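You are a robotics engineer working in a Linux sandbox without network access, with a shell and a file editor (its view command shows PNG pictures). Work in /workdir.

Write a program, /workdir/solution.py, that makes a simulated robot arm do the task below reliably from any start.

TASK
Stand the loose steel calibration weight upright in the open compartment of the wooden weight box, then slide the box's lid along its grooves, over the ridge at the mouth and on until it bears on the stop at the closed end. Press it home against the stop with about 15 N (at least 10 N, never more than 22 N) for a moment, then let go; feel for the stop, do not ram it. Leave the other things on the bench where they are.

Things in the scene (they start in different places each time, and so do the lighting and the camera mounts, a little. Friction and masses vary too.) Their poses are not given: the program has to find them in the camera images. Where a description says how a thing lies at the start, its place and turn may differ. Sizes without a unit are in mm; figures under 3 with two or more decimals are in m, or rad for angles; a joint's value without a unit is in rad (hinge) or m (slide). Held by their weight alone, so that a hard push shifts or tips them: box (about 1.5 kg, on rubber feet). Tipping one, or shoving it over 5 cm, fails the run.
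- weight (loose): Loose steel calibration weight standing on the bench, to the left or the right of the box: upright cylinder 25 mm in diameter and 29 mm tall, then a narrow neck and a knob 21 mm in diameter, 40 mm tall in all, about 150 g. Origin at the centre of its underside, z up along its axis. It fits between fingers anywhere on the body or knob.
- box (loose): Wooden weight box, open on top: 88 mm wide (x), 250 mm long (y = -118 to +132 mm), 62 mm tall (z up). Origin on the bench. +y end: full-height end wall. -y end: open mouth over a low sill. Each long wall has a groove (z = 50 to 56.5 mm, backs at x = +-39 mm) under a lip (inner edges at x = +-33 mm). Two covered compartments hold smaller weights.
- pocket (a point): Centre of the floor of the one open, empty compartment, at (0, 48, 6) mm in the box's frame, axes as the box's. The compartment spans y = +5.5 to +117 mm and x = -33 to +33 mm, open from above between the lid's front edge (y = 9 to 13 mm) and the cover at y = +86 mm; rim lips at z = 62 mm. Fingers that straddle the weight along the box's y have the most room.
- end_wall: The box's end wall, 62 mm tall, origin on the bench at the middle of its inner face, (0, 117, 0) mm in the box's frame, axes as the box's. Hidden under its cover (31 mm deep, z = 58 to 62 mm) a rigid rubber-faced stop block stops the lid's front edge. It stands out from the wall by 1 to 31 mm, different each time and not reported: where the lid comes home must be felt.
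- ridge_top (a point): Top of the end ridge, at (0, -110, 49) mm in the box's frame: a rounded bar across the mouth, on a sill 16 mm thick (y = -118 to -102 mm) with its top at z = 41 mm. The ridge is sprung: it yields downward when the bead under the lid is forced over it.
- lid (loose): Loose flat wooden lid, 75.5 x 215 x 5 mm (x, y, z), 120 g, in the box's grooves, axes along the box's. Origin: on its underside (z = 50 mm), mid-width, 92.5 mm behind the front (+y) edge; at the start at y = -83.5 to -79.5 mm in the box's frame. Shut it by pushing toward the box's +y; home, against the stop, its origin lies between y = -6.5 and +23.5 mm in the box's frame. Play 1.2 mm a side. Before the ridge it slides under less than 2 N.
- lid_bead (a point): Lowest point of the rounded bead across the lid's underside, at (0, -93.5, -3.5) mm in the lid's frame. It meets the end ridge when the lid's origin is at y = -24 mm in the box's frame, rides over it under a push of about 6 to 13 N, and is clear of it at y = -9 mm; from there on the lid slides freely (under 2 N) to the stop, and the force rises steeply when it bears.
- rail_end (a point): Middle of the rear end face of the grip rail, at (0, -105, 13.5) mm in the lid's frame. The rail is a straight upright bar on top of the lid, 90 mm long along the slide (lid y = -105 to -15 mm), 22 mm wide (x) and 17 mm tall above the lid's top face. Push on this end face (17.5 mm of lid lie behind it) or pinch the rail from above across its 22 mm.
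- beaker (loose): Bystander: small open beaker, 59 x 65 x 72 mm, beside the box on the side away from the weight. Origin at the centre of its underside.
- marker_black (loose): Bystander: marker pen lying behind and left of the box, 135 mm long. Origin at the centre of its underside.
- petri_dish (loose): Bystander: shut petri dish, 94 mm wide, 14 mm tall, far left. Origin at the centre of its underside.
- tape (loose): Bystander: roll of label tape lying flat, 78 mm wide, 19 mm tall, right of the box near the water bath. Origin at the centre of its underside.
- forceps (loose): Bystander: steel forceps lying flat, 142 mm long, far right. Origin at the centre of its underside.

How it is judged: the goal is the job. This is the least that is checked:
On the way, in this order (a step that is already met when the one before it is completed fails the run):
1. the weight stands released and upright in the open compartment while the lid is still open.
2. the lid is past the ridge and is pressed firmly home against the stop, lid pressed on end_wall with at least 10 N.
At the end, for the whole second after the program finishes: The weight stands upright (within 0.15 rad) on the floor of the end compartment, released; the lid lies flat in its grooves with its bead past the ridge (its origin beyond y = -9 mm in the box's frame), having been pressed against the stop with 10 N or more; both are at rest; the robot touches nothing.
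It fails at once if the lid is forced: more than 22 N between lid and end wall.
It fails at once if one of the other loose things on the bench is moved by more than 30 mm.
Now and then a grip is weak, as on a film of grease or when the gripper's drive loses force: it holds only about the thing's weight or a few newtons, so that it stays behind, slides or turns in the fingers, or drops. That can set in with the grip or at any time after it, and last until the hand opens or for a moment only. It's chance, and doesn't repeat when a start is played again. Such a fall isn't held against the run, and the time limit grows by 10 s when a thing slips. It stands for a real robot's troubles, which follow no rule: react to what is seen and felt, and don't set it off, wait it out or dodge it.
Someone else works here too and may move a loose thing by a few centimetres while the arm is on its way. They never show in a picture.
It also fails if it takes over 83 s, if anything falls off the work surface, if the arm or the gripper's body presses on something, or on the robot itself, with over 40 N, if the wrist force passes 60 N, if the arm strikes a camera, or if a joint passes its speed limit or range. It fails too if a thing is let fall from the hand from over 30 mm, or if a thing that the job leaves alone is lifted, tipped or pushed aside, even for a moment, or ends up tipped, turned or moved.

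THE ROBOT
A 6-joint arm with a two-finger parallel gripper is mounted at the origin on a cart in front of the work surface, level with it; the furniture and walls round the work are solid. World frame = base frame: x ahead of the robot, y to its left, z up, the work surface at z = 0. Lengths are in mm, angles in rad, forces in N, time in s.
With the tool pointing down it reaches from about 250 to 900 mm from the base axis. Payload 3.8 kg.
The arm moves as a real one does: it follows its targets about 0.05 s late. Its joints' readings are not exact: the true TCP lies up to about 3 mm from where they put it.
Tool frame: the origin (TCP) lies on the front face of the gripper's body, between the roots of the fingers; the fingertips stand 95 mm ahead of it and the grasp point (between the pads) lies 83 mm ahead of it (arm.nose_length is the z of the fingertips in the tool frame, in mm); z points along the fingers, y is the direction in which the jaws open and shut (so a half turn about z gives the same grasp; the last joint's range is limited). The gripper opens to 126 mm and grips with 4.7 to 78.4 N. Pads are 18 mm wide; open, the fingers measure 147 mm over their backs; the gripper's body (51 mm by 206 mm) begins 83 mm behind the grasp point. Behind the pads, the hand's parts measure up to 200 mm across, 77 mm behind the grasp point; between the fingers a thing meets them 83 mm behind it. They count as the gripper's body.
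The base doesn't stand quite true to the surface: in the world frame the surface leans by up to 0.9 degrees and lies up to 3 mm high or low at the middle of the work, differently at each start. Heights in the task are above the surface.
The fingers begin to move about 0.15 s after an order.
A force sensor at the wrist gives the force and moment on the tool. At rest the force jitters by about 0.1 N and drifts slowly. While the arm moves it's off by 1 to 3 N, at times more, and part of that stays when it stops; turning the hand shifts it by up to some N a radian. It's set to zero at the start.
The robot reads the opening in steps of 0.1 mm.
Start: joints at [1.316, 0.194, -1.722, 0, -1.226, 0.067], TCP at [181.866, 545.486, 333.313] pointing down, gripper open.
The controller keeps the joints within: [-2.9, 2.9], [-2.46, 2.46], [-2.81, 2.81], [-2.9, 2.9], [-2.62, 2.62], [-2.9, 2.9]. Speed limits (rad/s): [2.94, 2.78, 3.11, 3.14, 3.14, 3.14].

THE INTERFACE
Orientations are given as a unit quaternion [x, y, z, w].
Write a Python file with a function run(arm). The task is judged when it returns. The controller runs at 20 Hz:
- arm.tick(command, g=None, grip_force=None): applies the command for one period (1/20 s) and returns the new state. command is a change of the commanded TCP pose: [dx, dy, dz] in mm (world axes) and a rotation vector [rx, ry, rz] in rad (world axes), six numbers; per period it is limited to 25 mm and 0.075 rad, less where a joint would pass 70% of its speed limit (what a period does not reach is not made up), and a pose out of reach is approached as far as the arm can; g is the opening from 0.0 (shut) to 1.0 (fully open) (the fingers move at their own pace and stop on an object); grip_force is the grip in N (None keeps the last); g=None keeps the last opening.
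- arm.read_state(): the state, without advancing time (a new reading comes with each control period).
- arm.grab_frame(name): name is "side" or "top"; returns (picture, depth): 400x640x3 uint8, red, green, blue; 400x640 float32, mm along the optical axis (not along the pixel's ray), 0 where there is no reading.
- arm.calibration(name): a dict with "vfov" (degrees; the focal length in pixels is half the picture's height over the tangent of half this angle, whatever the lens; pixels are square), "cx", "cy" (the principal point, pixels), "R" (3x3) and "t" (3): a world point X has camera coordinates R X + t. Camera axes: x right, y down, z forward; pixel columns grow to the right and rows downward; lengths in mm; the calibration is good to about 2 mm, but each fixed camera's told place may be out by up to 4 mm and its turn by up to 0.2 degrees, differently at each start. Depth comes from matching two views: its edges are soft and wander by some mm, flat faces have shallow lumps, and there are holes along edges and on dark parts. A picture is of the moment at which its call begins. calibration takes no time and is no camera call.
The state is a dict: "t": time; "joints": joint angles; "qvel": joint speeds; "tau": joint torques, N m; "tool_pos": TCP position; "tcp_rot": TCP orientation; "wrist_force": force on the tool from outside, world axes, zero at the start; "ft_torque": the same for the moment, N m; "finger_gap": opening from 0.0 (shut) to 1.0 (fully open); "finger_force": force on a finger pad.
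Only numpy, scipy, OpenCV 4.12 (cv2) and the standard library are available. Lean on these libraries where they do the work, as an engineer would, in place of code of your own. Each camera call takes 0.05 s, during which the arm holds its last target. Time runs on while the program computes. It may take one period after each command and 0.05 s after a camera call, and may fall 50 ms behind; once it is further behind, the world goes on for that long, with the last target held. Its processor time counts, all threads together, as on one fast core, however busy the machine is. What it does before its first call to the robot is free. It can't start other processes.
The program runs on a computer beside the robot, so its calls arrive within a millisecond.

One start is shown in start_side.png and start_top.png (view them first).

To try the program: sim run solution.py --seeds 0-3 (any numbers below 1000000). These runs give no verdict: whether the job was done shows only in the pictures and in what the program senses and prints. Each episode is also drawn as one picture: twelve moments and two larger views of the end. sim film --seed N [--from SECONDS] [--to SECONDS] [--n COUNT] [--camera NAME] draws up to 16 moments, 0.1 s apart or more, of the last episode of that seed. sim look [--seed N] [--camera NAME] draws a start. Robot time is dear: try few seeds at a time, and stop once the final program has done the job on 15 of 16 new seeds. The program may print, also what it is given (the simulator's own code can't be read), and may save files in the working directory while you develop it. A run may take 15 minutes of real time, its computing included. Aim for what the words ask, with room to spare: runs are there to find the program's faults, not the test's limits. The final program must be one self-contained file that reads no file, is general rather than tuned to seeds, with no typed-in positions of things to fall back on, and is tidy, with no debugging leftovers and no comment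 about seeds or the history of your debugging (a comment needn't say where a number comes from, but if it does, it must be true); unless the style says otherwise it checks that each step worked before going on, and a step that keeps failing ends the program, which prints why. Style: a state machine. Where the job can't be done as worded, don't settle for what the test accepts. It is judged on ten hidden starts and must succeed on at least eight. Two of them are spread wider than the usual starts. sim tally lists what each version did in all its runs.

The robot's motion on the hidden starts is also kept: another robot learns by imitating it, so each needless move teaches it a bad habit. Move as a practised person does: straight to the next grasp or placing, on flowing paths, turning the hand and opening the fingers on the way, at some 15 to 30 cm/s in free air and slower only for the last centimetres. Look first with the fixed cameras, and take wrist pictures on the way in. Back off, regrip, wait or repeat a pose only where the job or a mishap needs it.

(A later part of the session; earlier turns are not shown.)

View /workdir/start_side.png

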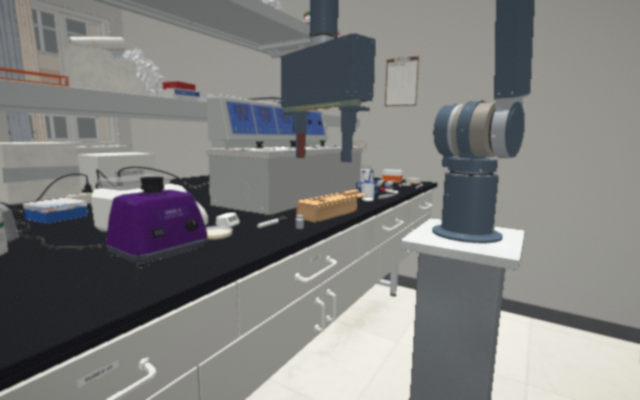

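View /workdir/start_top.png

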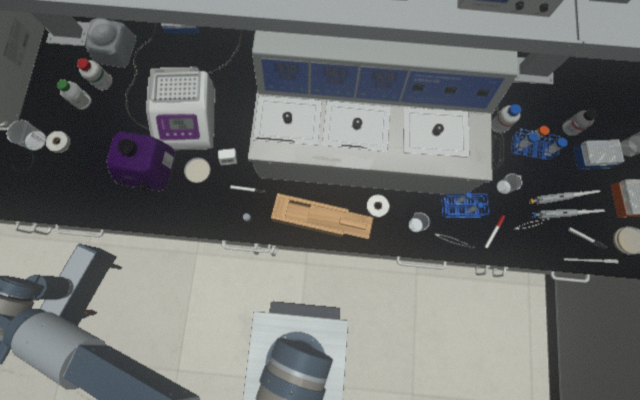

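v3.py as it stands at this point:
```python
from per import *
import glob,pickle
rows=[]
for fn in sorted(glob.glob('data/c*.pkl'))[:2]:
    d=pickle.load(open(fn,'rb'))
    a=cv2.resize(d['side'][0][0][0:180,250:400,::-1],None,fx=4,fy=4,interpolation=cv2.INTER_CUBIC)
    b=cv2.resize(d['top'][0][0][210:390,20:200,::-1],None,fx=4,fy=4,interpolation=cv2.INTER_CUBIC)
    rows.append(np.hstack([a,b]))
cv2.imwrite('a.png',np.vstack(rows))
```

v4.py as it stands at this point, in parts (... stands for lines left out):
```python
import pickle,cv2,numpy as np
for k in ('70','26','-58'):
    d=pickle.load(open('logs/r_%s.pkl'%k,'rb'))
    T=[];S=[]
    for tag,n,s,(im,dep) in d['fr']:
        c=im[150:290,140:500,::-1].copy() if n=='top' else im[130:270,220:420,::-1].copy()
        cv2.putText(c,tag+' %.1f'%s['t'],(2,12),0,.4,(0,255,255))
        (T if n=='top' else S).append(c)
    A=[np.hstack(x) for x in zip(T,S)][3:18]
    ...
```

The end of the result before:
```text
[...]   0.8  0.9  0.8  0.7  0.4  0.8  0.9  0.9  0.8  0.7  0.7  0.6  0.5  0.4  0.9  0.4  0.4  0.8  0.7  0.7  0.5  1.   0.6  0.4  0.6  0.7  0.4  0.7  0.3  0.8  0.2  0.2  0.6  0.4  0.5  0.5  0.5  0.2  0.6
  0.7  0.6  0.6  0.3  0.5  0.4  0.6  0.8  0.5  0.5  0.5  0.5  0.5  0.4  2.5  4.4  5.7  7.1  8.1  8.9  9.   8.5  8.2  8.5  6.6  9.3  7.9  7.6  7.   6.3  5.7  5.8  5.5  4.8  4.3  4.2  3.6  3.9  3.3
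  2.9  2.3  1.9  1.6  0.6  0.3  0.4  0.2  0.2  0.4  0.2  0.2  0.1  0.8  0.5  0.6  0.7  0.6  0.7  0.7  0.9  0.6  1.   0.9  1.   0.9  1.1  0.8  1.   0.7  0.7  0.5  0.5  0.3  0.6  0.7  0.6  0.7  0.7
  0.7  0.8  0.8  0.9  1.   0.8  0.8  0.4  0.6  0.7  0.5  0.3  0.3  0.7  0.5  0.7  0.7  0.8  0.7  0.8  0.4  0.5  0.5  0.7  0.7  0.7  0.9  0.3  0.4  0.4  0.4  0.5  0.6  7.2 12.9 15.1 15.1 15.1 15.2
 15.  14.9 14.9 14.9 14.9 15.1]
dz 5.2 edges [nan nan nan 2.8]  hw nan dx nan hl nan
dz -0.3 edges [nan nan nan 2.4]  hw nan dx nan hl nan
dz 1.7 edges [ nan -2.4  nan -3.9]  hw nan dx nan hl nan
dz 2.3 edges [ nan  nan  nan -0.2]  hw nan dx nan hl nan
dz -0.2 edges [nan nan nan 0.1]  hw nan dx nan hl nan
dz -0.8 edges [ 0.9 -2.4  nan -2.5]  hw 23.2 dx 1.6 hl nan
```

```bash
cd /workdir; cat > solution.py <<'E'
"""Stand the calibration weight in the weight box, slide the lid shut and press it home.

Things are found in the top camera. The white top face of the hand, seen in the same pictures,
gives the shift between the camera's world and the robot's. Contacts are made by feel.
Lengths are in mm, angles in rad, forces in N.
"""
from collections import deque, namedtuple

import cv2
import numpy as np
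from scipy import ndimage
from scipy.optimize import least_squares
from scipy.spatial import ConvexHull
from scipy.spatial.transform import Rotation

PERIOD = 0.05
UP = np.array([0.0, 0.0, 1.0])

# The hand.
MAX_OPENING = 126.0
FINGER_THICKNESS = 10.5
HAND_TOP = np.array([23.3, 98.5, 103.0])  # white face: half width, half length, height over the TCP

# The weight.
BODY_RADIUS, BODY_HEIGHT = 12.5, 29.0
KNOB_RADIUS, WEIGHT_HEIGHT = 10.5, 40.0

# The box, in its own frame. Places of the lid are the y of the lid's origin.
BOX_HALF_WIDTH, BOX_MOUTH, BOX_END, BOX_TOP = 44.0, -118.0, 132.0, 62.0
POCKET_Y, POCKET_FLOOR = 48.0, 6.0
LID_HALF_WIDTH, LID_REAR, LID_TOP = 37.75, -122.5, 55.0
RAIL_END, RAIL_TOP = -105.0, 72.0
LID_OPEN, LID_AT_RIDGE, LID_PAST_RIDGE, LID_FARTHEST = -81.5, -24.0, -9.0, 23.5

# How the job is done.
TRAVEL_SPEED, NEAR_SPEED, LOOK_SPEED, FEEL_SPEED = 270.0, 140.0, 70.0, 8.0
GRASP_OPENING, RELEASE_OPENING = 60.0, 35.0
GRASP_HEIGHT = 9.0      # fingertips over the weight's underside
GRIP_FORCE = 14.0       # low enough that the weight slides in the pads if it is set down hard
PUSH_HEIGHT = 63.0      # fingertips midway between the top of the lid and the top of the rail
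PRESS_FORCE = 15.0
LOOK_STANDOFF = 105.0   # from this far in front of the weight the arm does not hide it
MAX_ENTRIES = 6         # of any one state

Box = namedtuple("Box", "origin yaw lid")
Weight = namedtuple("Weight", "base heading")  # heading: None if upright, else towards the knob


class Failure(Exception):
    """A step cannot be done; the message says why."""


def turn(yaw):
    c, s = np.cos(yaw), np.sin(yaw)
    return np.array([[c, -s, 0.0], [s, c, 0.0], [0.0, 0.0, 1.0]])


def hand_rotation(yaw, lean):
    """Fingers down, jaws along y, then leant about the jaws' axis and turned about the vertical."""
    return Rotation.from_euler("xyz", [np.pi, lean, yaw])


def ramp(values, low, high):
    return np.clip((values - low) / (high - low), 0.0, 1.0)


# ---------------------------------------------------------------------------------- seeing

class View:
    """One picture of the top camera, with a world point for each pixel."""

    def __init__(self, picture, depth, calibration, bench=None):
        self.rotation, self.offset = np.array(calibration["R"]), np.array(calibration["t"])
        self.eye = -self.rotation.T @ self.offset
        self.focal = depth.shape[0] / 2 / np.tan(np.radians(calibration["vfov"]) / 2)
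        self.centre = np.array([calibration["cx"], calibration["cy"]])
        self.depth = depth
        self.red, self.green, self.blue = cv2.split(picture.astype(np.float32))
        self.wood = self.red - self.blue
        rows, columns = np.indices(depth.shape, dtype=np.float32)
        local = cv2.merge([(columns - float(self.centre[0])) / float(self.focal) * depth,
                           (rows - float(self.centre[1])) / float(self.focal) * depth, depth])
        self.points = cv2.transform(local, np.c_[self.rotation.T, self.eye])
        self.valid = depth > 0
        self.bench = self.fit_bench() if bench is None else bench
        self.height = cv2.transform(self.points, np.array([[-self.bench[0], -self.bench[1], 1.0,
                                                            -self.bench[2]]]))
        self.height[~self.valid] = np.nan
        self.hidden = cv2.dilate((self.height > 125).astype(np.float32), np.ones((7, 7)))

    def fit_bench(self):
        """The bench as z = a x + b y + c."""
        x, y, z = cv2.split(self.points)
        level = self.valid & (np.abs(z) < 22) & (x > 300) & (np.hypot(x, y) < 950)
        level &= cv2.erode((self.valid <= level).astype(np.uint8), np.ones((5, 5))) > 0
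        terms, z = np.c_[x[level], y[level], np.ones(level.sum())], z[level]
        keep = np.ones(len(z), bool)
        for _ in range(5):
            plane = np.linalg.lstsq(terms[keep], z[keep], rcond=None)[0]
            error = z - terms @ plane
            keep = np.abs(error) < 2.2 * error[keep].std()
        return plane

    def on_bench(self, points):
        """World points for points whose z is a height over the bench."""
        points = np.array(points, float)
        points[..., 2] += points[..., :2] @ self.bench[:2] + self.bench[2]
        return points

    def sample(self, image, points):
        """The image's values where a two-dimensional array of world points appears."""
        local = points @ self.rotation.T + self.offset
        pixels = local[..., :2] / local[..., 2:] * self.focal + self.centre
        return cv2.remap(image, pixels.astype(np.float32), None, cv2.INTER_LINEAR)

    def level_grid(self, centre, half_size, step, height):
        """World points of a level grid (rows along x, columns along y) about a place."""
        x, y = (c + step * np.arange(-round(h / step), round(h / step) + 1)
                for c, h in zip(centre, half_size))
        x, y = np.meshgrid(x, y, indexing="ij")
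        return self.on_bench(np.stack([x, y, np.full_like(x, height)], -1))

    def edge_offsets(self, image, points, normals, span):
        """How far along each normal the image falls most steeply, and that slope per mm."""
        along = np.arange(-span, span + 0.25, 0.5)
        profiles = self.sample(image, points[:, None] + along[:, None] * normals[:, None])
        fall = -2 * ndimage.gaussian_filter1d(profiles, 2, axis=1, order=1, mode="nearest")
        slope, peak = fall.max(1), along[fall.argmax(1)]
        share = np.clip(fall - 0.4 * slope[:, None], 0, None) * (np.abs(along - peak[:, None]) < 4)
        return share @ along / (share.sum(1) + 1e-9), slope


def edge(start, end, normal, step):
    """Rows of (point, outward normal) along a straight edge."""
    count = int(np.linalg.norm(np.subtract(end, start)) / step) + 1
    return np.c_[np.linspace(start, end, count), np.tile(normal, (count, 1))]


def find_hand_shift(view, state):
    """Where the hand is seen less where the robot puts it; None if too little of it shows."""
    axes = Rotation.from_quat(state["tcp_rot"]).as_matrix()
    width, length, height = HAND_TOP
    origin = state["tool_pos"] - height * axes[:, 2]

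    def on_face(points):
        """For points of the face, how much nearer the camera the picture has them."""
        expected = points @ view.rotation[2] + view.offset[2]
        nearer = expected - view.sample(view.depth, points)
        return np.where((np.abs(nearer) < 16) & (view.sample(view.red, points) > 95), nearer, np.nan)

    x, y = np.meshgrid(np.arange(-13, 14, 2.0), np.r_[-88:-40:2.0, 42:90:2.0])
    nearer = on_face(origin + np.stack([x, y, 0 * x], -1) @ axes.T)
    if np.isfinite(nearer).sum() < 100:
        return None
    ray = view.eye - origin
    shift = ray * np.nanmedian(nearer) / -(ray @ view.rotation[2])
    for axis in (0, 1):
        if axis == 0:
            rim = [edge((s * width, e * 50, 0), (s * width, e * 92, 0), (s, 0, 0), 3)
                   for s in (-1, 1) for e in (-1, 1)]
        else:
            rim = [edge((-16, e * length, 0), (16, e * length, 0), (0, e, 0), 3) for e in (-1, 1)]
        rim = np.vstack(rim)
        points, normals = origin + shift + rim[:, :3] @ axes.T, rim[:, 3:] @ axes.T
        offsets, slopes = view.edge_offsets(view.red, points, normals, 12)
        inside = points + (offsets - 7)[:, None] * normals
        good = (slopes > 12) & np.isfinite(on_face(inside[None])[0])
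        offsets = (offsets * rim[:, 3 + axis])[good]
        if good.sum() < 5 or np.mean(np.abs(offsets - np.median(offsets)) < 1.5) < 0.6:
            return None
        shift = shift + np.median(offsets) * axes[:, axis]
    return shift


def guess_box(view):
    """A rough pose from the largest wood-coloured patch; the sunken pocket marks the closed end."""
    wood = (view.wood > 0.25 * view.red) & (view.wood > 25) & (view.green > 0.6 * view.red)
    wood &= (view.green < view.red) & ~(np.abs(view.height - 45) > 70)
    labels, count = ndimage.label(wood)
    if count == 0:
        return None
    patch = labels == 1 + np.bincount(labels.ravel())[1:].argmax()
    top = view.points[patch & (view.height > 40)][:, :2]
    pocket = view.points[ndimage.binary_erosion(patch, iterations=3) & (view.height < 30)][:, :2]
    if len(top) < 500 or len(pocket) < 30:
        return None
    middle = top.mean(0)
    axis = np.linalg.svd(top - middle, full_matrices=False)[2][0]
    axis *= np.sign((pocket.mean(0) - middle) @ axis)
    origin = middle + axis * (np.percentile((top - middle) @ axis, 99.5) - BOX_END)
    return Box(np.r_[origin, 0.0], np.arctan2(-axis[0], axis[1]), LID_OPEN)


def search_box(view, box):
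    """The pose within some centimetres of `box` whose outline best covers the wood in sight."""
    step = 3.0
    grid = view.level_grid(box.origin[:2], (280, 280), step, LID_TOP)
    evidence = (2 * ramp(view.sample(view.wood, grid), 20, 50) - 1) * (1 - view.sample(view.hidden, grid))
    reach = np.arange(-72, 73) * step
    x, y = np.meshgrid(reach, reach, indexing="ij")
    best = (-np.inf, box)
    for yaw in box.yaw + np.arange(-0.36, 0.37, 0.04):
        across, along = x * np.cos(yaw) + y * np.sin(yaw), y * np.cos(yaw) - x * np.sin(yaw)
        half_width = np.where(along > BOX_MOUTH, BOX_HALF_WIDTH, LID_HALF_WIDTH)
        outline = (np.abs(across) < half_width) & (along < BOX_END) & (along > box.lid + LID_REAR)
        scores = cv2.matchTemplate(evidence.astype(np.float32), outline.astype(np.float32), cv2.TM_CCORR)
        _, score, _, (column, row) = cv2.minMaxLoc(scores)
        if score > best[0]:
            best = (score, Box(np.r_[grid[row + 72, column + 72, :2], 0.0], yaw, box.lid))
    return best[1]


def fit_box(view, box):
    """Refine a pose on the edges of box and lid; None unless those in sight match and fix it."""
    lid_before = box.lid
    for span in (11, 6):
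        rear = box.lid + LID_REAR
        rim = [edge((-36, BOX_END, BOX_TOP), (36, BOX_END, BOX_TOP), (0, 1, 0), 4),
               edge((-30, rear, LID_TOP), (30, rear, LID_TOP), (0, -1, 0), 4)]
        for side in (-1, 1):
            x = side * BOX_HALF_WIDTH
            rim.append(edge((x, BOX_MOUTH + 8, BOX_TOP), (x, BOX_END - 8, BOX_TOP), (side, 0, 0), 6))
            x = side * LID_HALF_WIDTH
            rim.append(edge((x, rear + 7, LID_TOP), (x, BOX_MOUTH - 12, LID_TOP), (side, 0, 0), 6))
        rim = np.vstack(rim)
        axes = turn(box.yaw)
        points, normals = view.on_bench(box.origin + rim[:, :3] @ axes.T), rim[:, 3:] @ axes.T
        offsets, slopes = view.edge_offsets(view.wood, points, normals, span)
        # Blur and the shaded wall that faces the camera both make the wood look wider than it is.
        sight = view.eye - points
        wall_in_sight = np.clip((sight * normals).sum(1) / sight[:, 2], 0, None)
        offsets -= 0.7 + wall_in_sight * np.where(rim[:, 2] == BOX_TOP, 14.0, 3.0)
        shown = view.sample(view.hidden, points[None])[0] == 0
        good = shown & (slopes > 3)
        terms = np.c_[normals[:, :2], rim[:, 0] * rim[:, 4] - rim[:, 1] * rim[:, 3], np.minimum(rim[:, 4], 0)]
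        change = least_squares(
            lambda c: np.r_[terms[good] @ c - offsets[good], 0.5 * (box.lid + c[3] - lid_before)],
            np.zeros(4), jac=lambda c: np.vstack([terms[good], [0, 0, 0, 0.5]]),
            loss="soft_l1", x_scale=[1, 1, 0.01, 1]).x
        box = Box(box.origin + [change[0], change[1], 0], box.yaw + change[2], box.lid + change[3])
    good &= np.abs(terms @ change - offsets) < 2.5
    sides, ends = good & (rim[:, 3] != 0), good & (rim[:, 4] != 0)
    if good.sum() < 0.75 * shown.sum() or ends.sum() < 5 or sides.sum() < 15 or np.ptp(rim[sides, 1]) < 60:
        return None
    return box


def find_box(view, before):
    """The box's pose, starting from where it was last seen; None if it cannot be made out."""
    if before is None:
        guess = guess_box(view)
        return guess and fit_box(view, guess)
    return fit_box(view, before) or fit_box(view, search_box(view, before))


def weight_template(slant, heading, size):
    """The weight's silhouette at 1 mm a pixel, centred on the middle of its axis."""
    axis = UP if heading is None else turn(heading)[:, 0]
    first = turn(heading or 0.0)[:, 1]
    angles = np.linspace(0, 2 * np.pi, 24, endpoint=False)[:, None]
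    circle = np.cos(angles) * first + np.sin(angles) * np.cross(axis, first)
    image = np.zeros((2 * size + 1, 2 * size + 1), np.uint8)
    for radius, low, high in ((BODY_RADIUS, 0, BODY_HEIGHT), (6.0, BODY_HEIGHT, 33.0),
                              (KNOB_RADIUS, 33.0, WEIGHT_HEIGHT)):
        points = np.vstack([radius * circle + (h - WEIGHT_HEIGHT / 2) * axis for h in (low, high)])
        flat = (points[:, :2] + points[:, 2:] * slant)[:, ::-1] + size
        cv2.fillConvexPoly(image, cv2.convexHull(np.round(16 * flat).astype(np.int32)), 255, cv2.LINE_8, 4)
    return cv2.GaussianBlur(image.astype(np.float32) / 255, (0, 0), 1.6)


def match_weight(view, steel, spot, support, headings):
    """The best of the given attitudes for a weight near `spot`: (correlation, Weight)."""
    size, slack = 27, 8
    slant = (spot[:2] - view.eye[:2]) / (view.eye[2] - spot[2])
    best = (0.0, None)
    for heading in headings:
        middle_height = support + (WEIGHT_HEIGHT / 2 if heading is None else BODY_RADIUS)
        centre = spot[:2] + slant * (spot[2] - view.on_bench([*spot[:2], middle_height])[2])
        grid = view.level_grid(centre, (size + slack, size + slack), 1.0, middle_height)
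        scores = cv2.matchTemplate(view.sample(steel, grid), weight_template(slant, heading, size),
                                   cv2.TM_CCOEFF_NORMED)
        _, score, _, (column, row) = cv2.minMaxLoc(scores)
        if score > best[0]:
            middle = grid[row + size, column + size]
            best = (score, Weight(np.r_[middle[:2], support], heading))
    return best


def support_height(box, place):
    """The height of what a thing at this place would rest on."""
    x, y, _ = turn(box.yaw).T @ (np.r_[place[:2], 0.0] - box.origin)
    if abs(x) > BOX_HALF_WIDTH or not box.lid + LID_REAR < y < BOX_END:
        return 0.0
    if y > 86:
        return BOX_TOP
    return POCKET_FLOOR if y > box.lid + 92.5 else LID_TOP


def find_weight(view, box, near=None, radius=None, may_lie=False):
    """The small grey raised thing with plain surroundings; None if there is none in clear sight."""
    brightest = cv2.max(cv2.max(view.red, view.green), view.blue)
    dimmest = cv2.min(cv2.min(view.red, view.green), view.blue)
    steel = ramp(brightest, 35, 80) * ramp((brightest - dimmest) / (brightest + 1), 0.34, 0.16)
    steel = steel.astype(np.float32)
    contrast = cv2.GaussianBlur(steel, (0, 0), 2.0) - cv2.GaussianBlur(steel, (0, 0), 7.0)
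    peaks = (contrast > 0.3) & (contrast == cv2.dilate(contrast, np.ones((7, 7)))) & (view.hidden == 0)
    headings = [None] + (list(np.arange(-np.pi, np.pi, np.pi / 18)) if may_lie else [])
    best = (0.75, None)
    for row, column in zip(*np.nonzero(peaks)):
        window = np.s_[max(row - 2, 0):row + 3, max(column - 2, 0):column + 3]
        valid = view.valid[window]
        if valid.sum() < 6:
            continue
        spot = np.median(view.points[window][valid], axis=0).astype(float)
        if spot[0] < 300 or np.hypot(*spot[:2]) > 850:
            continue
        if near is not None and np.linalg.norm(spot[:2] - near[:2]) > radius:
            continue
        support = support_height(box, spot)
        if not (12 if may_lie else 21) < np.median(view.height[window][valid]) - support < 48:
            continue
        best = max(best, match_weight(view, steel, spot, support, headings), key=lambda b: b[0])
    return best[1]


# ---------------------------------------------------------------------------------- planning

def clearance(obstacles, pose, opening):
    """Distance from the hand at pose (x, y, z, yaw, lean) to the obstacle points."""
    local = (obstacles - pose[:3]) @ hand_rotation(*pose[3:]).as_matrix()
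    local = np.abs(local * [1, 1, 0]) - local * UP
    finger = opening / 2 + FINGER_THICKNESS
    distance = np.inf
    for half_x, half_y, low, high in ((9, finger, 0, 45), (15, finger, 45, 85), (26, 103, 85, 200),
                                      (32, 32, 200, 330), (70, 70, 330, 480)):
        outside = np.abs(local - [0, 0, (low + high) / 2]) - [half_x, half_y, (high - low) / 2]
        signed = np.linalg.norm(np.maximum(outside, 0), axis=1) + np.minimum(outside.max(1), 0)
        distance = np.minimum(distance, signed)
    return np.partition(distance, 4)[4] if len(obstacles) > 4 else np.inf  # stray points don't count


def roomy_attitude(obstacles, tip, opening, yaw, yaw_range, leans=(0.0,)):
    """The (yaw, lean) nearest to (yaw, 0) that leaves the hand room at `tip`."""
    obstacles = obstacles[np.linalg.norm(obstacles[:, :2] - tip[:2], axis=1) < 135]
    options = [(change, lean) for change in np.arange(-yaw_range, yaw_range + 0.01, 0.1) for lean in leans]
    best = (np.inf, None)
    for change, lean in sorted(options, key=lambda o: abs(o[0]) + 4 * abs(o[1])):
        effort = 5 * (abs(change) + 4 * abs(lean))
        if effort >= best[0]:
            break
        room = clearance(obstacles, np.r_[tip, yaw + change, lean], opening)
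        cost = effort + max(0.0, 14 - room)
        if cost < best[0]:
            best = (cost, (yaw + change, lean))
    return best[1]


def route(obstacles, start, end, width, headroom):
    """Poses on the straight line from start to end, drawn taut over the low things on the way."""
    shares = np.linspace(0, 1, 25)
    poses = start + shares[:, None] * (end - start)
    low = obstacles[obstacles[:, 2] < 100]
    for pose in poses:
        below = np.sort(low[np.linalg.norm(low[:, :2] - pose[:2], axis=1) < width, 2])
        if len(below) > 6:
            pose[2] = max(pose[2], below[-6] + headroom)
    hull = ConvexHull(np.r_[np.c_[shares, poses[:, 2]], [[0, -1000], [1, -1000]]])
    return poses[np.sort(hull.vertices[hull.vertices < len(poses)])]


# ---------------------------------------------------------------------------------- moving

class Hand:
    """Moves the fingertips. Poses are (x, y, z, yaw, lean) in the camera's world.

    A lead point runs along straight legs; the target is its weighted mean over the last half
    second, which rounds the corners and lets a new leg join the last without a stop.
    """

    WINDOW = np.hanning(11)[1:-1] / np.hanning(11).sum()

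    def __init__(self, arm):
        self.arm = arm
        self.state = arm.read_state()
        self.shift = np.zeros(3)
        self.opening, self.grip = MAX_OPENING * self.state["finger_gap"], GRIP_FORCE
        self.position, self.rotation = self.state["tool_pos"], Rotation.from_quat(self.state["tcp_rot"])
        x_axis = self.rotation.as_matrix()[:, 0]
        self.target = np.r_[self.tip, np.arctan2(x_axis[1], x_axis[0]), 0.0]
        self.trail = deque([self.target] * len(self.WINDOW), maxlen=len(self.WINDOW))

    @property
    def tip(self):
        along = Rotation.from_quat(self.state["tcp_rot"]).apply(UP)
        return self.state["tool_pos"] + self.arm.nose_length * along + self.shift

    @property
    def lead(self):
        return self.trail[-1] + np.r_[self.shift, 0, 0]

    @property
    def gap(self):
        return MAX_OPENING * self.state["finger_gap"]

    @property
    def force(self):
        return self.state["wrist_force"]

    def send(self, target):
        rotation = hand_rotation(*target[3:])
        position = target[:3] - self.arm.nose_length * rotation.apply(UP)
        command = np.r_[position - self.position, (rotation * self.rotation.inv()).as_rotvec()]
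        self.target, self.position, self.rotation = target, position, rotation
        self.state = self.arm.tick(command, self.opening / MAX_OPENING, self.grip)

    def halt(self):
        self.trail.extend([self.target] * len(self.WINDOW))

    def nudge(self, step):
        """One unsmoothed step."""
        self.send(self.target + np.r_[step, 0, 0])
        self.halt()

    def follow(self, leads, until):
        for lead in leads:
            self.trail.append(lead)
            self.send(self.WINDOW @ np.array(self.trail))
            if until is not None and until():
                return True
        return False

    def go(self, poses, speed, until=None):
        """Lead through the poses. Returns True, still under way, as soon as `until` holds."""
        path = np.vstack([self.trail[-1], np.atleast_2d(poses) - np.r_[self.shift, 0, 0]])
        legs = np.abs(np.diff(path, axis=0))
        times = np.r_[0, np.cumsum(np.max([np.linalg.norm(legs[:, :3], axis=1) / speed,
                                           legs[:, 3] / 1.1, legs[:, 4] / 0.6], axis=0) + 1e-6)]
        moments = np.linspace(0, times[-1], max(1, round(times[-1] / PERIOD)) + 1)[1:]
        return self.follow(np.column_stack([np.interp(moments, times, p) for p in path.T]), until)

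    def settle(self, periods=len(WINDOW), until=None):
        return self.follow([self.trail[-1]] * periods, until)

    def mean_force(self, periods):
        readings = []
        self.settle(periods, lambda: readings.append(self.force))
        return np.mean(readings, axis=0)


def raised(pose, height):
    return pose + [0, 0, height, 0, 0]


# ---------------------------------------------------------------------------------- the job

class Job:
    """The state machine: each state is a method that returns the next state, or None at the end."""

    def __init__(self, arm):
        self.arm = arm
        self.hand = Hand(arm)
        self.calibration = arm.calibration("top")
        self.view = self.box = self.weight = self.obstacles = None
        self.height_shifts = []
        self.grasp_pose = None
        self.disturbed = False  # the weight may have fallen over
        self.free_force = None  # wrist force while the lid slides freely
        self.pusher_y = None    # fingertips' y less the lid's, in the box's frame

    def run(self):
        entries = {}
        state = self.survey
        while state is not None:
            entries[state] = entries.get(state, 0) + 1
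            if entries[state] > MAX_ENTRIES:
                raise Failure(f"'{state.__name__}' was tried {MAX_ENTRIES} times without success")
            state = state()

    def report(self, message):
        print(f"{self.hand.state['t']:5.1f} s  {message}")

    # ---- helpers

    def look(self):
        """Take a picture and bring the hand's shift and the box up to date. True if the box showed."""
        state = self.arm.read_state()
        self.view = View(*self.arm.grab_frame("top"), self.calibration, self.view and self.view.bench)
        shift = find_hand_shift(self.view, state)
        if shift is not None and np.linalg.norm(shift) < 16:
            self.height_shifts.append(shift[2])
            slant = (state["tool_pos"] - self.view.eye)[:2] / (state["tool_pos"] - self.view.eye)[2]
            correction = np.mean(self.height_shifts) - shift[2]
            self.hand.shift = shift + correction * np.r_[slant, 1.0]
        box = find_box(self.view, self.box)
        self.box = box or self.box
        return box is not None

    def map_obstacles(self):
        """Everything over the bench that stands up from it, apart from the weight and the arm."""
        points = self.view.points[(self.view.height > 12) & (self.view.height < 330)]
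        points = points[(points[:, 0] > 330) & (np.hypot(points[:, 0], points[:, 1]) < 950)]
        arm = (np.linalg.norm(points[:, :2] - self.hand.tip[:2], axis=1) < 130) & (points[:, 2] > 85)
        arm &= points[:, 0] < self.hand.tip[0] + 80
        weight = np.linalg.norm(points[:, :2] - self.weight.base[:2], axis=1) < 27
        self.obstacles = points[~arm & ~weight].astype(float)

    def in_box(self, x, y, z):
        return self.view.on_bench(self.box.origin + turn(self.box.yaw) @ [x, y, z])

    def plan_grasp(self):
        tip = self.view.on_bench(self.weight.base + GRASP_HEIGHT * UP)
        yaw, lean = roomy_attitude(self.obstacles, tip, GRASP_OPENING, 0.0, 1.2, (0.0, -0.12, -0.24))
        tip -= turn(yaw)[:, 0] * np.tan(lean) * 10
        self.grasp_pose = np.r_[tip, yaw, lean]

    def placing_pose(self):
        """The hand's pose with the weight standing in the pocket."""
        lean = self.grasp_pose[4]
        tip = self.in_box(-25 * np.tan(lean), POCKET_Y, POCKET_FLOOR + GRASP_HEIGHT)
        tall = self.obstacles[self.obstacles[:, 2] > 90]
        return np.r_[tip, roomy_attitude(tall, tip, RELEASE_OPENING, self.box.yaw, 0.2, (lean,))]

    def pushing_pose(self, lid, attitude):
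        """The hand's pose with the shut fingers against the rail, for a given place of the lid."""
        return np.r_[self.in_box(0, lid + self.pusher_y, PUSH_HEIGHT), attitude]

    def lid_place(self):
        return (self.hand.tip - self.box.origin) @ turn(self.box.yaw)[:, 1] - self.pusher_y

    def push_force(self):
        return (self.free_force - self.hand.force) @ turn(self.box.yaw)[:, 1]

    def grip_lost(self):
        return not 2 * BODY_RADIUS - 2.2 < self.hand.gap < 2 * BODY_RADIUS + 2.5

    def weight_in_pocket(self):
        return self.weight.base[2] == POCKET_FLOOR and self.weight.heading is None

    # ---- states

    def survey(self):
        """Find the box and the weight with the arm out of the way."""
        if not self.look():
            self.report("the box cannot be made out")
            return self.survey
        self.weight = find_weight(self.view, self.box, may_lie=self.disturbed)
        if self.weight is None:
            self.report("the weight cannot be made out")
            return self.survey
        self.map_obstacles()
        if self.weight.heading is not None:
            raise Failure("the weight lies on its side")
        return self.go_to_rail if self.weight_in_pocket() else self.approach

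    def stand_clear(self):
        """After a mishap, draw the hand back out of the camera's sight of the bench."""
        hand = self.hand
        self.disturbed = True
        above = hand.lead
        above[2] = max(above[2], 105.0)
        hand.go(above, NEAR_SPEED)
        hand.opening = GRASP_OPENING
        hand.go([300.0, above[1], 120.0, 0.0, 0.0], TRAVEL_SPEED)
        hand.settle()
        return self.survey

    def approach(self):
        """Come in from the front, and look once more at the last place where the weight shows."""
        hand = self.hand
        self.plan_grasp()
        hand.opening, hand.grip = GRASP_OPENING, GRIP_FORCE
        standoff = raised(self.grasp_pose, 55) - [LOOK_STANDOFF + 10, 0, 0, 0, 0]
        hand.go(route(self.obstacles, hand.lead, standoff, 60, 25), TRAVEL_SPEED)
        hand.go(hand.lead + [22, 0, 0, 0, 0], LOOK_SPEED)
        box_before = self.box
        self.look()
        weight = find_weight(self.view, self.box, self.weight.base, 90)
        if weight is None:
            self.report("the weight is no longer to be seen")
            return self.stand_clear
        moved = np.linalg.norm(weight.base - self.weight.base)
        if np.linalg.norm(self.box.origin - box_before.origin) > 8:
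            self.report("the box has been moved")
        if moved > 5:
            self.report(f"the weight has been moved by {moved:.0f} mm")
            self.weight = weight
            self.plan_grasp()
        else:
            self.grasp_pose[:3] += (weight.base - self.weight.base) / 2
        return self.grasp

    def grasp(self):
        hand, pose = self.hand, self.grasp_pose
        hand.go(route(self.obstacles, hand.lead, raised(pose, 50), 42, 15), NEAR_SPEED)
        free = hand.force[2]

        def blocked():
            return hand.force[2] - free > 6

        if hand.go(raised(pose, 12), 100, blocked) or hand.go(pose, 50, blocked) or hand.settle(4, blocked):
            self.report("the fingers came down on something")
            hand.halt()
            hand.nudge(3 * UP)
            return self.stand_clear
        hand.opening = 0.0
        hand.settle(5)
        self.look()
        hand.settle(14, lambda: hand.state["finger_force"] > 0.8 * GRIP_FORCE or hand.gap < 15)
        hand.settle(1)
        if self.grip_lost():
            self.report(f"the fingers closed to {hand.gap:.1f} mm, not on the weight's body")
            hand.opening = GRASP_OPENING
            hand.settle()
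            return self.stand_clear
        return self.carry

    def carry(self):
        """Take the weight over the pocket, no higher than the things on the way require."""
        hand = self.hand
        headroom = GRASP_HEIGHT + 24
        over = raised(self.placing_pose(), BOX_TOP - POCKET_FLOOR + 24)
        path = route(self.obstacles, raised(hand.lead, 22), over, 50, headroom)
        lost = (hand.go(path[0], 100, self.grip_lost) or hand.go(path[1:], TRAVEL_SPEED, self.grip_lost)
                or hand.go(raised(over, -12), 40, self.grip_lost))
        if lost:
            return self.slipped
        box_before = self.box
        if not self.look():
            self.report("the box does not show from over the pocket")
        if np.linalg.norm(self.box.origin - box_before.origin) > 4:
            self.report("the box has been moved")
            hand.go(raised(self.placing_pose(), BOX_TOP - POCKET_FLOOR + 18), NEAR_SPEED)
            hand.settle(3)
        return self.place

    def slipped(self):
        self.report(f"the weight has slipped (gap {self.hand.gap:.1f} mm)")
        self.hand.settle()
        return self.stand_clear

    def place(self):
        """Lower the weight until the floor takes it, and let go."""
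        hand, pose = self.hand, self.placing_pose()
        free = hand.force[2]

        def landed():
            return hand.force[2] - free > 3.0

        touched = (hand.go(raised(pose, BOX_TOP - POCKET_FLOOR), LOOK_SPEED, landed)
                   or hand.go(raised(pose, 14), 100, landed) or hand.go(raised(pose, 3), 35, landed)
                   or hand.go(raised(pose, -4), FEEL_SPEED, landed) or hand.settle(until=landed))
        hand.halt()
        height = hand.tip[2] - pose[2]
        self.report(f"set down {height:+.1f} mm from the expected height")
        if touched and height > 30:
            self.report("the weight met the rim")
            hand.nudge(2 * UP)
            hand.go(raised(hand.lead, 25), NEAR_SPEED)
            return self.carry
        hand.opening = RELEASE_OPENING
        hand.nudge(0.3 * UP)
        hand.settle(12, lambda: hand.gap > RELEASE_OPENING - 4)
        self.weight = Weight(np.r_[pose[:2], POCKET_FLOOR], None)
        hand.go(raised(hand.lead, 12), LOOK_SPEED)
        hand.go(raised(pose, RAIL_TOP + 10), NEAR_SPEED)
        return self.go_to_rail

    def go_to_rail(self):
        """Bring the shut fingers over the lid's rear, and check from there that the weight stands."""
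        hand = self.hand
        self.pusher_y = RAIL_END - FINGER_THICKNESS
        tip = self.in_box(0, self.box.lid + self.pusher_y - 8, PUSH_HEIGHT)
        tall = self.obstacles[self.obstacles[:, 2] > 90]
        self.attitude = roomy_attitude(tall, tip, 0.0, self.box.yaw, 0.4)
        hand.opening, hand.grip = 0.0, 40.0
        over = raised(self.pushing_pose(self.box.lid - 8, self.attitude), 32)
        hand.go(over, TRAVEL_SPEED)
        hand.go(raised(over, -13), 40)
        box_before = self.box
        self.look()
        weight = find_weight(self.view, self.box, self.in_box(0, POCKET_Y, 0), 55, may_lie=True)
        if weight is None or weight.heading is not None or weight.base[2] != POCKET_FLOOR:
            self.report("the weight does not show upright in the pocket")
            return self.stand_clear
        if np.linalg.norm(self.box.origin - box_before.origin) > 4:
            self.report("the box has been moved")
            hand.go(raised(self.pushing_pose(self.box.lid - 8, self.attitude), 24), NEAR_SPEED)
            hand.settle(3)
        return self.slide_lid

    def slide_lid(self):
        """Push the rail's end until the bead has gone over the ridge."""
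        hand = self.hand
        free = hand.force[2]

        def pose(lid):
            return self.pushing_pose(lid, self.attitude)

        def blocked():
            return hand.force[2] - free > 5

        if hand.go(pose(self.box.lid - 8), 45, blocked) or hand.go(pose(self.box.lid + 1), 30, blocked):
            self.report("the fingers came down on something")
            hand.halt()
            hand.nudge(3 * UP)
            return self.stand_clear
        self.free_force = hand.force
        readings = []

        def resisted():
            readings.append(hand.force)
            return self.push_force() > 4

        met = hand.go(pose(LID_AT_RIDGE - 6), 70, resisted) or hand.go(pose(LID_AT_RIDGE + 12), 20, resisted)
        if not met or self.lid_place() < LID_AT_RIDGE - 8:
            self.report("the ridge was not felt where it should be")
            hand.halt()
            hand.go(pose(self.lid_place() - 5), 30)
            return self.stand_clear
        self.free_force = np.median(readings[-10:-2], axis=0)
        self.report(f"ridge met at {self.lid_place():.1f}")
        if hand.go(pose(LID_PAST_RIDGE - 3), 20, lambda: self.push_force() > 20):
            hand.halt()
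            hand.go(pose(self.lid_place() - 5), 30)
            self.report("the lid jams at the ridge")
            return self.stand_clear
        return self.feel_for_stop

    def feel_for_stop(self):
        hand = self.hand

        def bears():
            return self.push_force() > (2.0 if self.lid_place() > LID_PAST_RIDGE else 9.0)

        met = hand.go(self.pushing_pose(LID_FARTHEST + 12, self.attitude), FEEL_SPEED, bears)
        hand.halt()
        if not met:
            raise Failure("the stop was not felt")
        return self.press

    def press(self):
        """Build the force up in small steps and hold it for a moment."""
        hand = self.hand
        forward = turn(self.box.yaw)[:, 1]
        start, held = self.lid_place(), []
        hand.settle(1)
        for _ in range(60):
            force = self.push_force()
            if force < 1.0 and self.lid_place() > start + 1:
                return self.feel_for_stop
            held = held + [force] if abs(force - PRESS_FORCE) < 2.0 else []
            if len(held) >= 10:
                self.report(f"pressed home at y = {self.lid_place():.1f} mm with {np.mean(held):.1f} N")
                return self.withdraw
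            hand.nudge(forward * np.clip(0.018 * (PRESS_FORCE - force), -0.3, 0.2))
        raise Failure(f"the force on the stop would not settle (last {force:.1f} N)")

    def withdraw(self):
        hand = self.hand
        back = self.pushing_pose(self.lid_place() - 7, self.attitude)
        hand.go(back, 35)
        hand.go(raised(back, 45), NEAR_SPEED)
        hand.settle()
        self.report("done")
        return None


def run(arm):
    try:
        Job(arm).run()
    except Failure as failure:
        print(f"Stopped: {failure}")
E
cat > t1.py <<'E'
import pickle,glob,time,numpy as np,solution as S
np.set_printoptions(precision=1,suppress=True,linewidth=200,legacy='1.25')
om=S.match_weight
def mw(*a):
    r=om(*a);print('[%.2f@%d,%d]'%(r[0],*a[2][:2]),end='');return r
S.match_weight=mw
for fn in sorted(glob.glob('data/c*.pkl')):
    d=pickle.load(open(fn,'rb'));t=time.process_time()
    v=S.View(*d['top'][0],d['top_cal']);b=S.find_box(v,None);w=S.find_weight(v,b)
    print(v.bench*[1e3,1e3,1],b,w,S.find_hand_shift(v,d['state']),'%.3f'%(time.process_time()-t))
    t=time.process_time();print('   ',S.find_weight(v,b,may_lie=True),S.find_box(v,S.Box(b.origin+[25,-35,0],b.yaw+.2,b.lid)),'%.3f'%(time.process_time()-t))
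for k in ('70','26','-58'):
    d=pickle.load(open('logs/r_%s.pkl'%k,'rb'));b=None;pl=None
    for tag,n,s,(im,dep) in d['fr']:
        if n!='top':continue
        t=time.process_time();v=S.View(im,dep,d['cal']['top'],pl);pl=v.bench;h=S.find_hand_shift(v,s);b2=S.find_box(v,b);b=b or b2;w=S.find_weight(v,b);t=time.process_time()-t
        b3=S.find_box(v,S.Box(b.origin+[25,-35,0],b.yaw+.1,b.lid))
        print(k,tag,h,b2 and (b2.origin-b.origin,round(b2.yaw-b.yaw,3)),b3 and b3.origin-b.origin,w and w.base,'%.3f'%t)
E
python3 t1.py
```

```text
[0.44@710,388][0.51@695,300][0.51@689,339][0.46@667,297][0.50@660,333][0.44@555,-229][0.98@490,-325][0.46@483,363][0.43@453,321][ 5.7 11.4  0.6] Box(origin=array([486.2, -58. ,   0. ]), yaw=-0.24994996954017196, lid=-80.57863280174963) Weight(base=array([ 494.2, -327.9,    0. ]), heading=None) [ 3.4 -3.1  5.5] 0.035
[0.55@710,388][0.56@695,300][0.56@689,339][0.56@667,297][0.55@660,333][0.51@616,383][0.49@601,386][0.50@580,407][0.66@558,-272][0.61@555,-229][0.59@548,-250][0.98@490,-325][0.57@483,363][0.55@453,321]    Weight(base=array([ 494.2, -327.9,    0. ]), heading=None) Box(origin=array([486.2, -58.1,   0. ]), yaw=-0.24984037578712162, lid=-80.55429793579412) 0.354
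[0.42@710,382][0.51@701,302][0.50@688,338][0.61@590,-510][0.46@508,415][0.43@499,366][0.97@449,-397][ 0.2  8.7 -1.9] Box(origin=array([489.3,  69.2,   0. ]), yaw=-0.2952618628378074, lid=-81.74726945432268) Weight(base=array([ 453.9, -402.6,    0. ]), heading=None) [ 4.2 -0.4 -0.2] 0.029
[0.54@710,382][0.55@701,302][0.55@688,338][0.56@672,296][0.55@663,334][0.50@636,391][0.63@590,-510][0.62@537,-185][0.51@508,415][0.57@499,366][0.97@449,-397]    Weight(base=array([ 453.9, -402.6,    0. ]), heading=None) Box(origin=array([489.3,  69.2,   0. ]), yaw=-0.29529357895317543, lid=-81.68299656905977) 0.276
[0.42@705,389][0.50@694,306][0.51@682,343][0.43@518,-332][0.98@511,372][-11.7   1.6   5.4] Box(origin=array([480.7,  25.8,   0. ]), yaw=0.2640409638113353, lid=-81.98805196035843) Weight(base=array([516.5, 379.1,   0. ]), heading=None) [-2.1  1.1  1.8] 0.027
[0.55@705,389][0.55@694,306][0.56@682,343][0.55@656,337][0.51@604,396][0.50@576,460][0.62@549,-247][0.56@518,-332][0.98@511,372]    Weight(base=array([516.5, 379.1,   0. ]), heading=None) Box(origin=array([480.7,  25.8,   0. ]), yaw=0.263992598045153, lid=-82.03083701363896) 0.235
[0.44@705,382][0.51@694,301][0.50@683,336][0.98@559,-318][0.43@491,317][0.43@457,272][12.3  1.5 -5.6] Box(origin=array([443.1,  -4.6,   0. ]), yaw=0.04826037404529097, lid=-81.64305948039026) Weight(base=array([ 564.1, -323.2,    0. ]), heading=None) [-0.6 -5.5  2.4] 0.024
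[0.56@705,382][0.55@694,301][0.56@683,336][0.56@663,294][0.55@654,328][0.51@632,393][0.98@559,-318][0.58@535,-225][0.53@491,317][0.55@457,272]    Weight(base=array([ 564.1, -323.2,    0. ]), heading=None) Box(origin=array([443.1,  -4.6,   0. ]), yaw=0.04821536521205552, lid=-81.62041743892205) 0.257
[0.44@711,388][0.51@695,303][0.50@682,337][0.46@665,295][0.48@535,-318][0.43@494,-303][0.97@507,416][ 1.7 12.3 -4.9] Box(origin=array([459.9, 132.9,   0. ]), yaw=-0.13271029567741968, lid=-82.98190655869014) Weight(base=array([511.4, 417.1,   0. ]), heading=None) [ 1.1 -1.6 -0.5] 0.031
[0.56@711,388][0.56@695,303][0.55@682,337][0.56@665,295][0.55@660,333][0.51@620,391][0.65@574,-229][0.50@584,453][0.53@535,-318][0.56@494,-303][0.97@507,416]    Weight(base=array([511.4, 417.1,   0. ]), heading=None) Box(origin=array([459.9, 133. ,   0. ]), yaw=-0.13275389490744366, lid=-82.98578236484566) 0.281
[0.44@709,387][0.50@693,304][0.51@683,339][0.48@653,331][0.97@521,431][0.43@464,-353][-9.8 -2.   5.5] Box(origin=array([496.6,   1. ,   0. ]), yaw=-0.2585607729797032, lid=-82.23960483007596) Weight(base=array([526. , 433.1,   0. ]), heading=None) [-0.9  0.4 -0.7] 0.025
[0.54@709,387][0.54@693,304][0.56@683,339][0.56@663,297][0.55@653,331][0.51@602,442][0.50@597,369][0.66@540,-212][0.63@539,-184][0.97@521,431][0.56@464,-353]    Weight(base=array([526. , 433.1,   0. ]), heading=None) Box(origin=array([496.6,   1. ,   0. ]), yaw=-0.2586200945038069, lid=-82.27217918905066) 0.283
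[0.42@710,382][0.51@701,302][0.50@688,338][0.61@590,-510][0.46@508,415][0.43@499,366][0.97@449,-397]70 start [ 4.2 -0.4 -0.2] (array([0., 0., 0.]), 0.0) [ 0. -0.  0.] [ 453.9 -402.6    0. ] 0.033
[0.43@710,381][0.51@701,302][0.50@687,338][0.76@554,-551][0.47@508,414][0.44@499,366][0.97@449,-396]70 app [ 3.9  0.2 -1.7] (array([-0.,  0.,  0.]), -0.0) [-0.  0.  0.] [ 453.8 -402.3    0. ] 0.017
[0.43@710,382][0.51@701,305][0.50@689,341][0.49@662,334][0.76@555,-552][0.46@508,414][0.43@498,366][0.96@449,-398]70 app [ 2.6 -0.7 -2. ] (array([0., 0., 0.]), -0.0) [0. 0. 0.] [ 453.4 -402.8    0. ] 0.018
[0.42@709,381][0.51@701,303][0.51@690,340][0.46@510,415][0.43@499,365][0.96@449,-397]70 app [ 1.1 -0.8 -2.6] (array([-0. ,  0.1,  0. ]), -0.0) [-0.   0.1  0. ] [ 453.8 -402.1    0. ] 0.017
[0.43@710,381][0.51@702,303][0.51@688,339][0.49@663,334][0.76@555,-552][0.47@510,412][0.44@499,366][0.97@449,-396]70 app None (array([ 0.1, -0.1,  0. ]), 0.002) [ 0.  -0.1  0. ] [ 454.1 -402.2    0. ] 0.016
[0.42@710,382][0.51@688,339][0.47@509,413][0.43@499,366]70 app [-1.2 -0.7  0.6] (array([-0.,  0.,  0.]), -0.0) [-0.  0.  0.] None 0.013
[0.42@710,382][0.51@700,302][0.51@687,339][0.46@509,416][0.44@498,364]70 app [-1.4 -0.7  0.1] (array([-0.,  0.,  0.]), 0.0) [-0.  0.  0.] None 0.014
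[0.42@711,382][0.51@688,338][0.49@662,333][0.47@508,412][0.43@499,367]70 hover [-1.5 -0.8 -0.4] (array([-0.,  0.,  0.]), 0.0) [-0.  0.  0.] None 0.014
[0.42@712,383][0.50@689,338][0.46@510,414][0.44@499,368]70 hover2 [-1.5 -1.8 -1.1] (array([ 0., -0.,  0.]), -0.0) [-0.  -0.1  0. ] None 0.013
[0.43@709,381][0.51@703,304][0.51@688,339][0.44@499,367]70 low [-1.1 -1.9 -2.2] (array([0.1, 0. , 0. ]), 0.002) [0.1 0.  0. ] None 0.013
[0.42@711,384][0.51@703,304][0.51@688,339][0.42@616,185][0.46@509,413][0.44@499,365]70 grasp [-1.3 -1.5 -0.9] (array([ 0., -0.,  0.]), 0.002) [ 0.1 -0.   0. ] None 0.015
[0.43@710,382][0.51@689,340][0.49@662,333][0.46@509,414][0.44@499,365]70 lifted [-1.4  0.   0.3] (array([-0.1,  0.1,  0. ]), -0.0) [-0.1  0.1  0. ] None 0.016
[0.42@711,383][0.51@689,339][0.46@509,413][0.43@499,367]70 carry [-0.8 -1.4 -1.8] (array([-0.1, -0. ,  0. ]), -0.0) [-0. -0.  0.] None 0.014
[0.51@702,302][0.51@687,338][0.47@508,413][0.44@499,366]70 carry [ 0.1 -0.6 -0.5] (array([ 0., -0.,  0.]), 0.002) [ 0.1 -0.   0. ] None 0.013
[0.43@711,383][0.51@702,304][0.51@690,340][0.76@556,-551][0.46@510,415][0.44@498,364]70 carry [ 1.2 -0.3 -1.8] (array([-0.1,  0.1,  0. ]), -0.003) [-0.2  0.2  0. ] [ 564.9 -566.1    0. ] 0.015
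[0.42@709,382][0.51@702,302][0.51@690,339][0.47@509,413][0.44@494,367]70 carry [ 2.1  0.2 -3.2] (array([ 0.4, -0.1,  0. ]), -0.004) [ 0.4 -0.1  0. ] None 0.014
[0.43@709,382][0.50@689,340][0.77@556,-551][0.47@510,414][0.44@495,368]70 over [ 2.   0.  -2.9] (array([ 0.4, -0.1,  0. ]), -0.004) [ 0.3 -0.1  0. ] [ 565.7 -566.1    0. ] 0.016
[0.43@710,382][0.51@701,304][0.51@688,339][0.60@587,-514][0.76@556,-553][0.47@510,416][0.44@498,366]70 placed [ 1.9  0.4 -2.3] (array([ 0.3, -0.2,  0. ]), -0.003) [ 0.3 -0.2  0. ] [ 565.6 -566.     0. ] 0.016
[0.42@710,382][0.50@701,303][0.51@686,338][0.47@509,416][0.44@495,368]70 out [ 2.   0.3 -3.3] (array([ 0.4, -0.2,  0. ]), -0.004) [ 0.3 -0.2  0. ] None 0.014
[0.42@705,389][0.50@694,306][0.51@682,343][0.43@518,-332][0.98@511,372]26 start [-2.1  1.1  1.8] (array([0., 0., 0.]), 0.0) [-0.  0.  0.] [516.5 379.1   0. ] 0.025
[0.42@703,387][0.51@693,305][0.50@681,342][0.43@513,-335][0.98@511,372]26 app [-2.3  1.1  1.8] (array([-0.1, -0. ,  0. ]), -0.0) [-0.1 -0.   0. ] [516.9 379.3   0. ] 0.015
[0.42@704,387][0.51@693,305][0.51@680,341][0.48@655,335][0.45@538,-380][0.43@515,-338][0.98@511,373]26 app [-2.9  1.5  1.5] (array([-0.,  0.,  0.]), 0.0) [-0.1  0.   0. ] [516.9 379.8   0. ] 0.016
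[0.42@703,387][0.50@691,304][0.50@681,341][0.45@661,298][0.58@580,-508][0.44@538,-377][0.43@516,-338][0.98@511,372]26 app [-3.   2.3  1.3] (array([-0.1, -0. ,  0. ]), 0.0) [-0.1 -0.   0. ] [516.3 379.3   0. ] 0.017
[0.42@702,386][0.51@692,305][0.51@681,342][0.45@661,298][0.48@655,336][0.45@538,-379][0.43@515,-337][0.98@511,372]26 app [-4.   1.8  3.5] (array([-0., -0.,  0.]), 0.0) [-0. -0.  0.] [516.6 379.4   0. ] 0.016
[0.42@707,392][0.51@693,305][0.51@681,343][0.43@515,-336]26 app [-4.1  3.1  2. ] (array([-0.,  0.,  0.]), -0.0) [-0.1  0.   0. ] None 0.014
[0.43@705,388][0.51@694,305][0.51@683,342][0.48@654,337][0.38@628,456][0.59@580,-507][0.43@542,-376][0.43@514,-337]26 app [-3.8  3.7 -0.3] (array([-0.1, -0. ,  0. ]), -0.0) [-0.1 -0.   0. ] None 0.018
[0.42@704,388][0.51@680,342][0.48@654,336][0.43@516,-338]26 hover [-3.3  3.7 -0.8] (array([-0.1,  0. ,  0. ]), 0.0) [-0.1  0.   0. ] None 0.015
[0.42@704,387][0.51@693,305][0.51@680,341][0.43@515,-337]26 hover2 [-3.8  3.7  0.3] (array([-0.,  0.,  0.]), -0.0) [0.9 0.5 0. ] None 0.016
[0.43@706,390][0.51@694,306][0.51@680,341][0.42@544,-375][0.43@518,-334]26 low [-3.6  3.6  1.1] (array([-0., -0.,  0.]), 0.0) [-0. -0.  0.] None 0.017
[0.42@706,390][0.51@681,341][0.57@581,-507][0.43@515,-338]26 grasp [-4.2  3.4  1.3] (array([-0.1,  0.1,  0. ]), 0.0) [0.3 0.  0. ] None 0.015
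[0.42@707,391][0.50@692,305][0.51@681,342][0.43@541,-378][0.43@515,-337]26 lifted [-3.1  4.1 -1. ] (array([-0.1,  0. ,  0. ]), 0.0) [-0.1  0.   0. ] None 0.015
[0.42@704,387][0.51@681,342][0.48@653,334][0.43@514,-335]26 carry [-3.7  2.9  0.4] (array([0., 0., 0.]), -0.0) [-0.  0.  0.] None 0.015
[0.42@705,389][0.51@693,305][0.51@681,341][0.48@654,335][0.43@514,-335]26 carry [-4.5  3.2  1.3] (array([-0. ,  0.1,  0. ]), -0.0) [-0.   0.1  0. ] None 0.014
[0.42@705,390][0.50@692,306][0.51@681,341][0.48@654,335][0.42@544,-376][0.43@518,-332]26 carry [-4.8  2.9  0. ] (array([0.4, 0. , 0. ]), -0.004) [0.4 0.  0. ] None 0.016
[0.42@704,388][0.51@692,304][0.51@681,342][0.43@540,-376][0.43@518,-334]26 carry [-5.2  4.  -0.5] (array([0.8, 0.1, 0. ]), -0.005) [0.8 0.  0. ] None 0.016
[0.42@704,388][0.51@694,305][0.51@682,342][0.48@654,336][0.43@518,-334]26 over [-5.5  3.7  1.6] (array([0.8, 0.2, 0. ]), -0.006) [0.7 0.2 0. ] None 0.016
[0.42@704,388][0.50@681,341][0.45@537,-379][0.43@515,-336]26 placed [-5.4  4.5  0.3] (array([0.8, 0.2, 0. ]), -0.006) [0.7 0.2 0. ] None 0.014
[0.42@703,388][0.51@692,304][0.50@679,341][0.43@513,-334]26 out [-5.5  3.9  0.6] (array([1. , 0.1, 0. ]), -0.007) [0.9 0.1 0. ] None 0.014
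[0.44@710,388][0.51@695,300][0.51@689,339][0.46@667,297][0.50@660,333][0.44@555,-229][0.98@490,-325][0.46@483,363][0.43@453,321]-58 start [ 3.4 -3.1  5.5] (array([0., 0., 0.]), 0.0) [-0. -0.  0.] [ 494.2 -327.9    0. ] 0.030
[0.43@712,385][0.50@695,300][0.51@687,338][0.46@666,297][0.49@660,332][0.44@554,-229][0.98@490,-325][0.46@483,363][0.43@453,323]-58 app [ 2.6 -2.3  5. ] (array([-0.1, -0. ,  0. ]), 0.0) [-0.  0.  0.] [ 494.4 -327.9    0. ] 0.019
[0.43@712,382][0.51@695,300][0.51@685,337][0.45@666,297][0.49@659,331][0.48@610,184][0.97@490,-325][0.43@453,319]-58 app [ 1.6 -1.2  3.8] (array([-0.1,  0.1,  0. ]), 0.001) [-0.1  0.1  0. ] [ 494.2 -327.9    0. ] 0.020
[0.44@709,388][0.51@696,300][0.51@687,339][0.45@666,298][0.49@661,333][0.98@490,-325][0.46@482,361][0.43@461,318]-58 app None (array([-0.1, -0. ,  0. ]), 0.0) [-0.1 -0.   0. ] [ 493.8 -328.     0. ] 0.019
[0.43@711,386][0.50@696,300][0.51@688,338][0.49@660,332][0.98@490,-325][0.43@452,320]-58 app [-1.3  1.5  5.7] (array([-0.4,  0.1,  0. ]), -0.002) [-0.9  0.3  0. ] [ 494.5 -328.2    0. ] 0.018
[0.43@712,389][0.51@694,300][0.51@688,340][0.45@666,297][0.49@609,182][0.46@484,363][0.43@453,320]-58 app [-1.7  1.8  5.6] (array([ 0.1, -0. ,  0. ]), 0.004) [ 0.1 -0.   0. ] None 0.017
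[0.43@711,389][0.51@695,301][0.51@688,339][0.45@667,297][0.49@660,333][0.49@611,185][0.46@483,362][0.43@454,322]-58 app [-1.1  1.4  4.2] (array([0., 0., 0.]), 0.001) [ 0. -0.  0.] None 0.019
[0.43@710,388][0.51@694,299][0.51@688,339][0.45@666,297][0.49@659,332][0.45@485,359][0.43@452,321]-58 hover [-1.4  1.3  4.4] (array([-0., -0.,  0.]), 0.001) [-0. -0.  0.] None 0.018
[0.44@707,386][0.51@695,300][0.51@687,338][0.45@666,296][0.49@657,329][0.44@452,319]-58 hover2 [-1.6  1.5  5.7] (array([ 0., -0.,  0.]), 0.002) [ 0. -0.  0.] None 0.015
[0.43@710,388][0.51@694,299][0.51@688,337][0.45@666,297][0.49@660,330][0.43@454,322]-58 low [-1.7  1.5  6.6] (array([-0., -0.,  0.]), 0.002) [-0.  -0.1  0. ] None 0.017
[0.43@708,387][0.51@692,299][0.51@687,338][0.45@665,297][0.49@660,332][0.45@483,362][0.43@452,319]-58 grasp [-2.1  2.6  8. ] (array([-0.,  0.,  0.]), 0.001) [0. 0. 0.] None 0.017
[0.43@710,389][0.50@696,301][0.51@687,338][0.45@667,297][0.49@659,332][0.46@482,362][0.43@454,321]-58 lifted [-1.4  1.7  5. ] (array([0., 0., 0.]), 0.001) [-0.  0.  0.] None 0.018
[0.43@709,387][0.51@694,300][0.51@687,337][0.45@665,296][0.49@658,332][0.74@555,-547][0.46@483,363][0.43@452,321]-58 carry [-1.5  1.1  6.3] (array([ 0.2, -0.1,  0. ]), 0.006) [ 0.2 -0.1  0. ] None 0.019
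[0.43@709,386][0.50@694,300][0.51@687,338][0.45@666,298][0.49@661,333][0.46@483,362][0.43@454,322]-58 carry [-0.7  0.3  5.5] (array([-0.3,  0. ,  0. ]), 0.0) [-0.3  0.   0. ] None 0.017
[0.44@711,386][0.50@695,300][0.51@689,339][0.49@661,333][0.97@516,-327][0.43@452,320]-58 carry None (array([ 2.3, -1.1,  0. ]), -0.016) [ 2.2 -0.8  0. ] [ 517.6 -329.     0. ] 0.016
[0.44@711,386][0.51@695,300][0.51@689,340][0.45@666,297][0.49@660,332][0.97@515,-327][0.43@453,318]-58 carry [0.  0.5 5.4] (array([ 1.2, -0.3,  0. ]), -0.008) [ 1.1 -0.3  0. ] [ 518.3 -328.9    0. ] 0.017
[0.43@710,385][0.50@692,299][0.51@688,340][0.45@667,296][0.50@660,332][0.97@516,-327][0.45@484,358][0.43@453,322]-58 over [0.3 0.9 3.9] (array([ 1.2, -0.3,  0. ]), -0.008) [ 1.1 -0.3  0. ] [ 518.3 -328.9    0. ] 0.018
[0.43@709,388][0.50@695,300][0.51@687,338][0.46@667,298][0.49@660,333][0.97@516,-327][0.46@482,361][0.43@454,322]-58 placed [0.8 1.9 3.8] (array([ 1.1, -0.3,  0. ]), -0.007) [ 1.1 -0.3  0. ] [ 517.3 -328.5    0. ] 0.018
[0.43@711,385][0.50@695,300][0.51@688,339][0.45@667,298][0.49@660,333][0.97@516,-327][0.45@484,358][0.43@453,322]-58 out [0.3 0.8 3.5] (array([ 1.1, -0.3,  0. ]), -0.008) [ 1.1 -0.3  0. ] [ 518.1 -328.7    0. ] 0.019
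```

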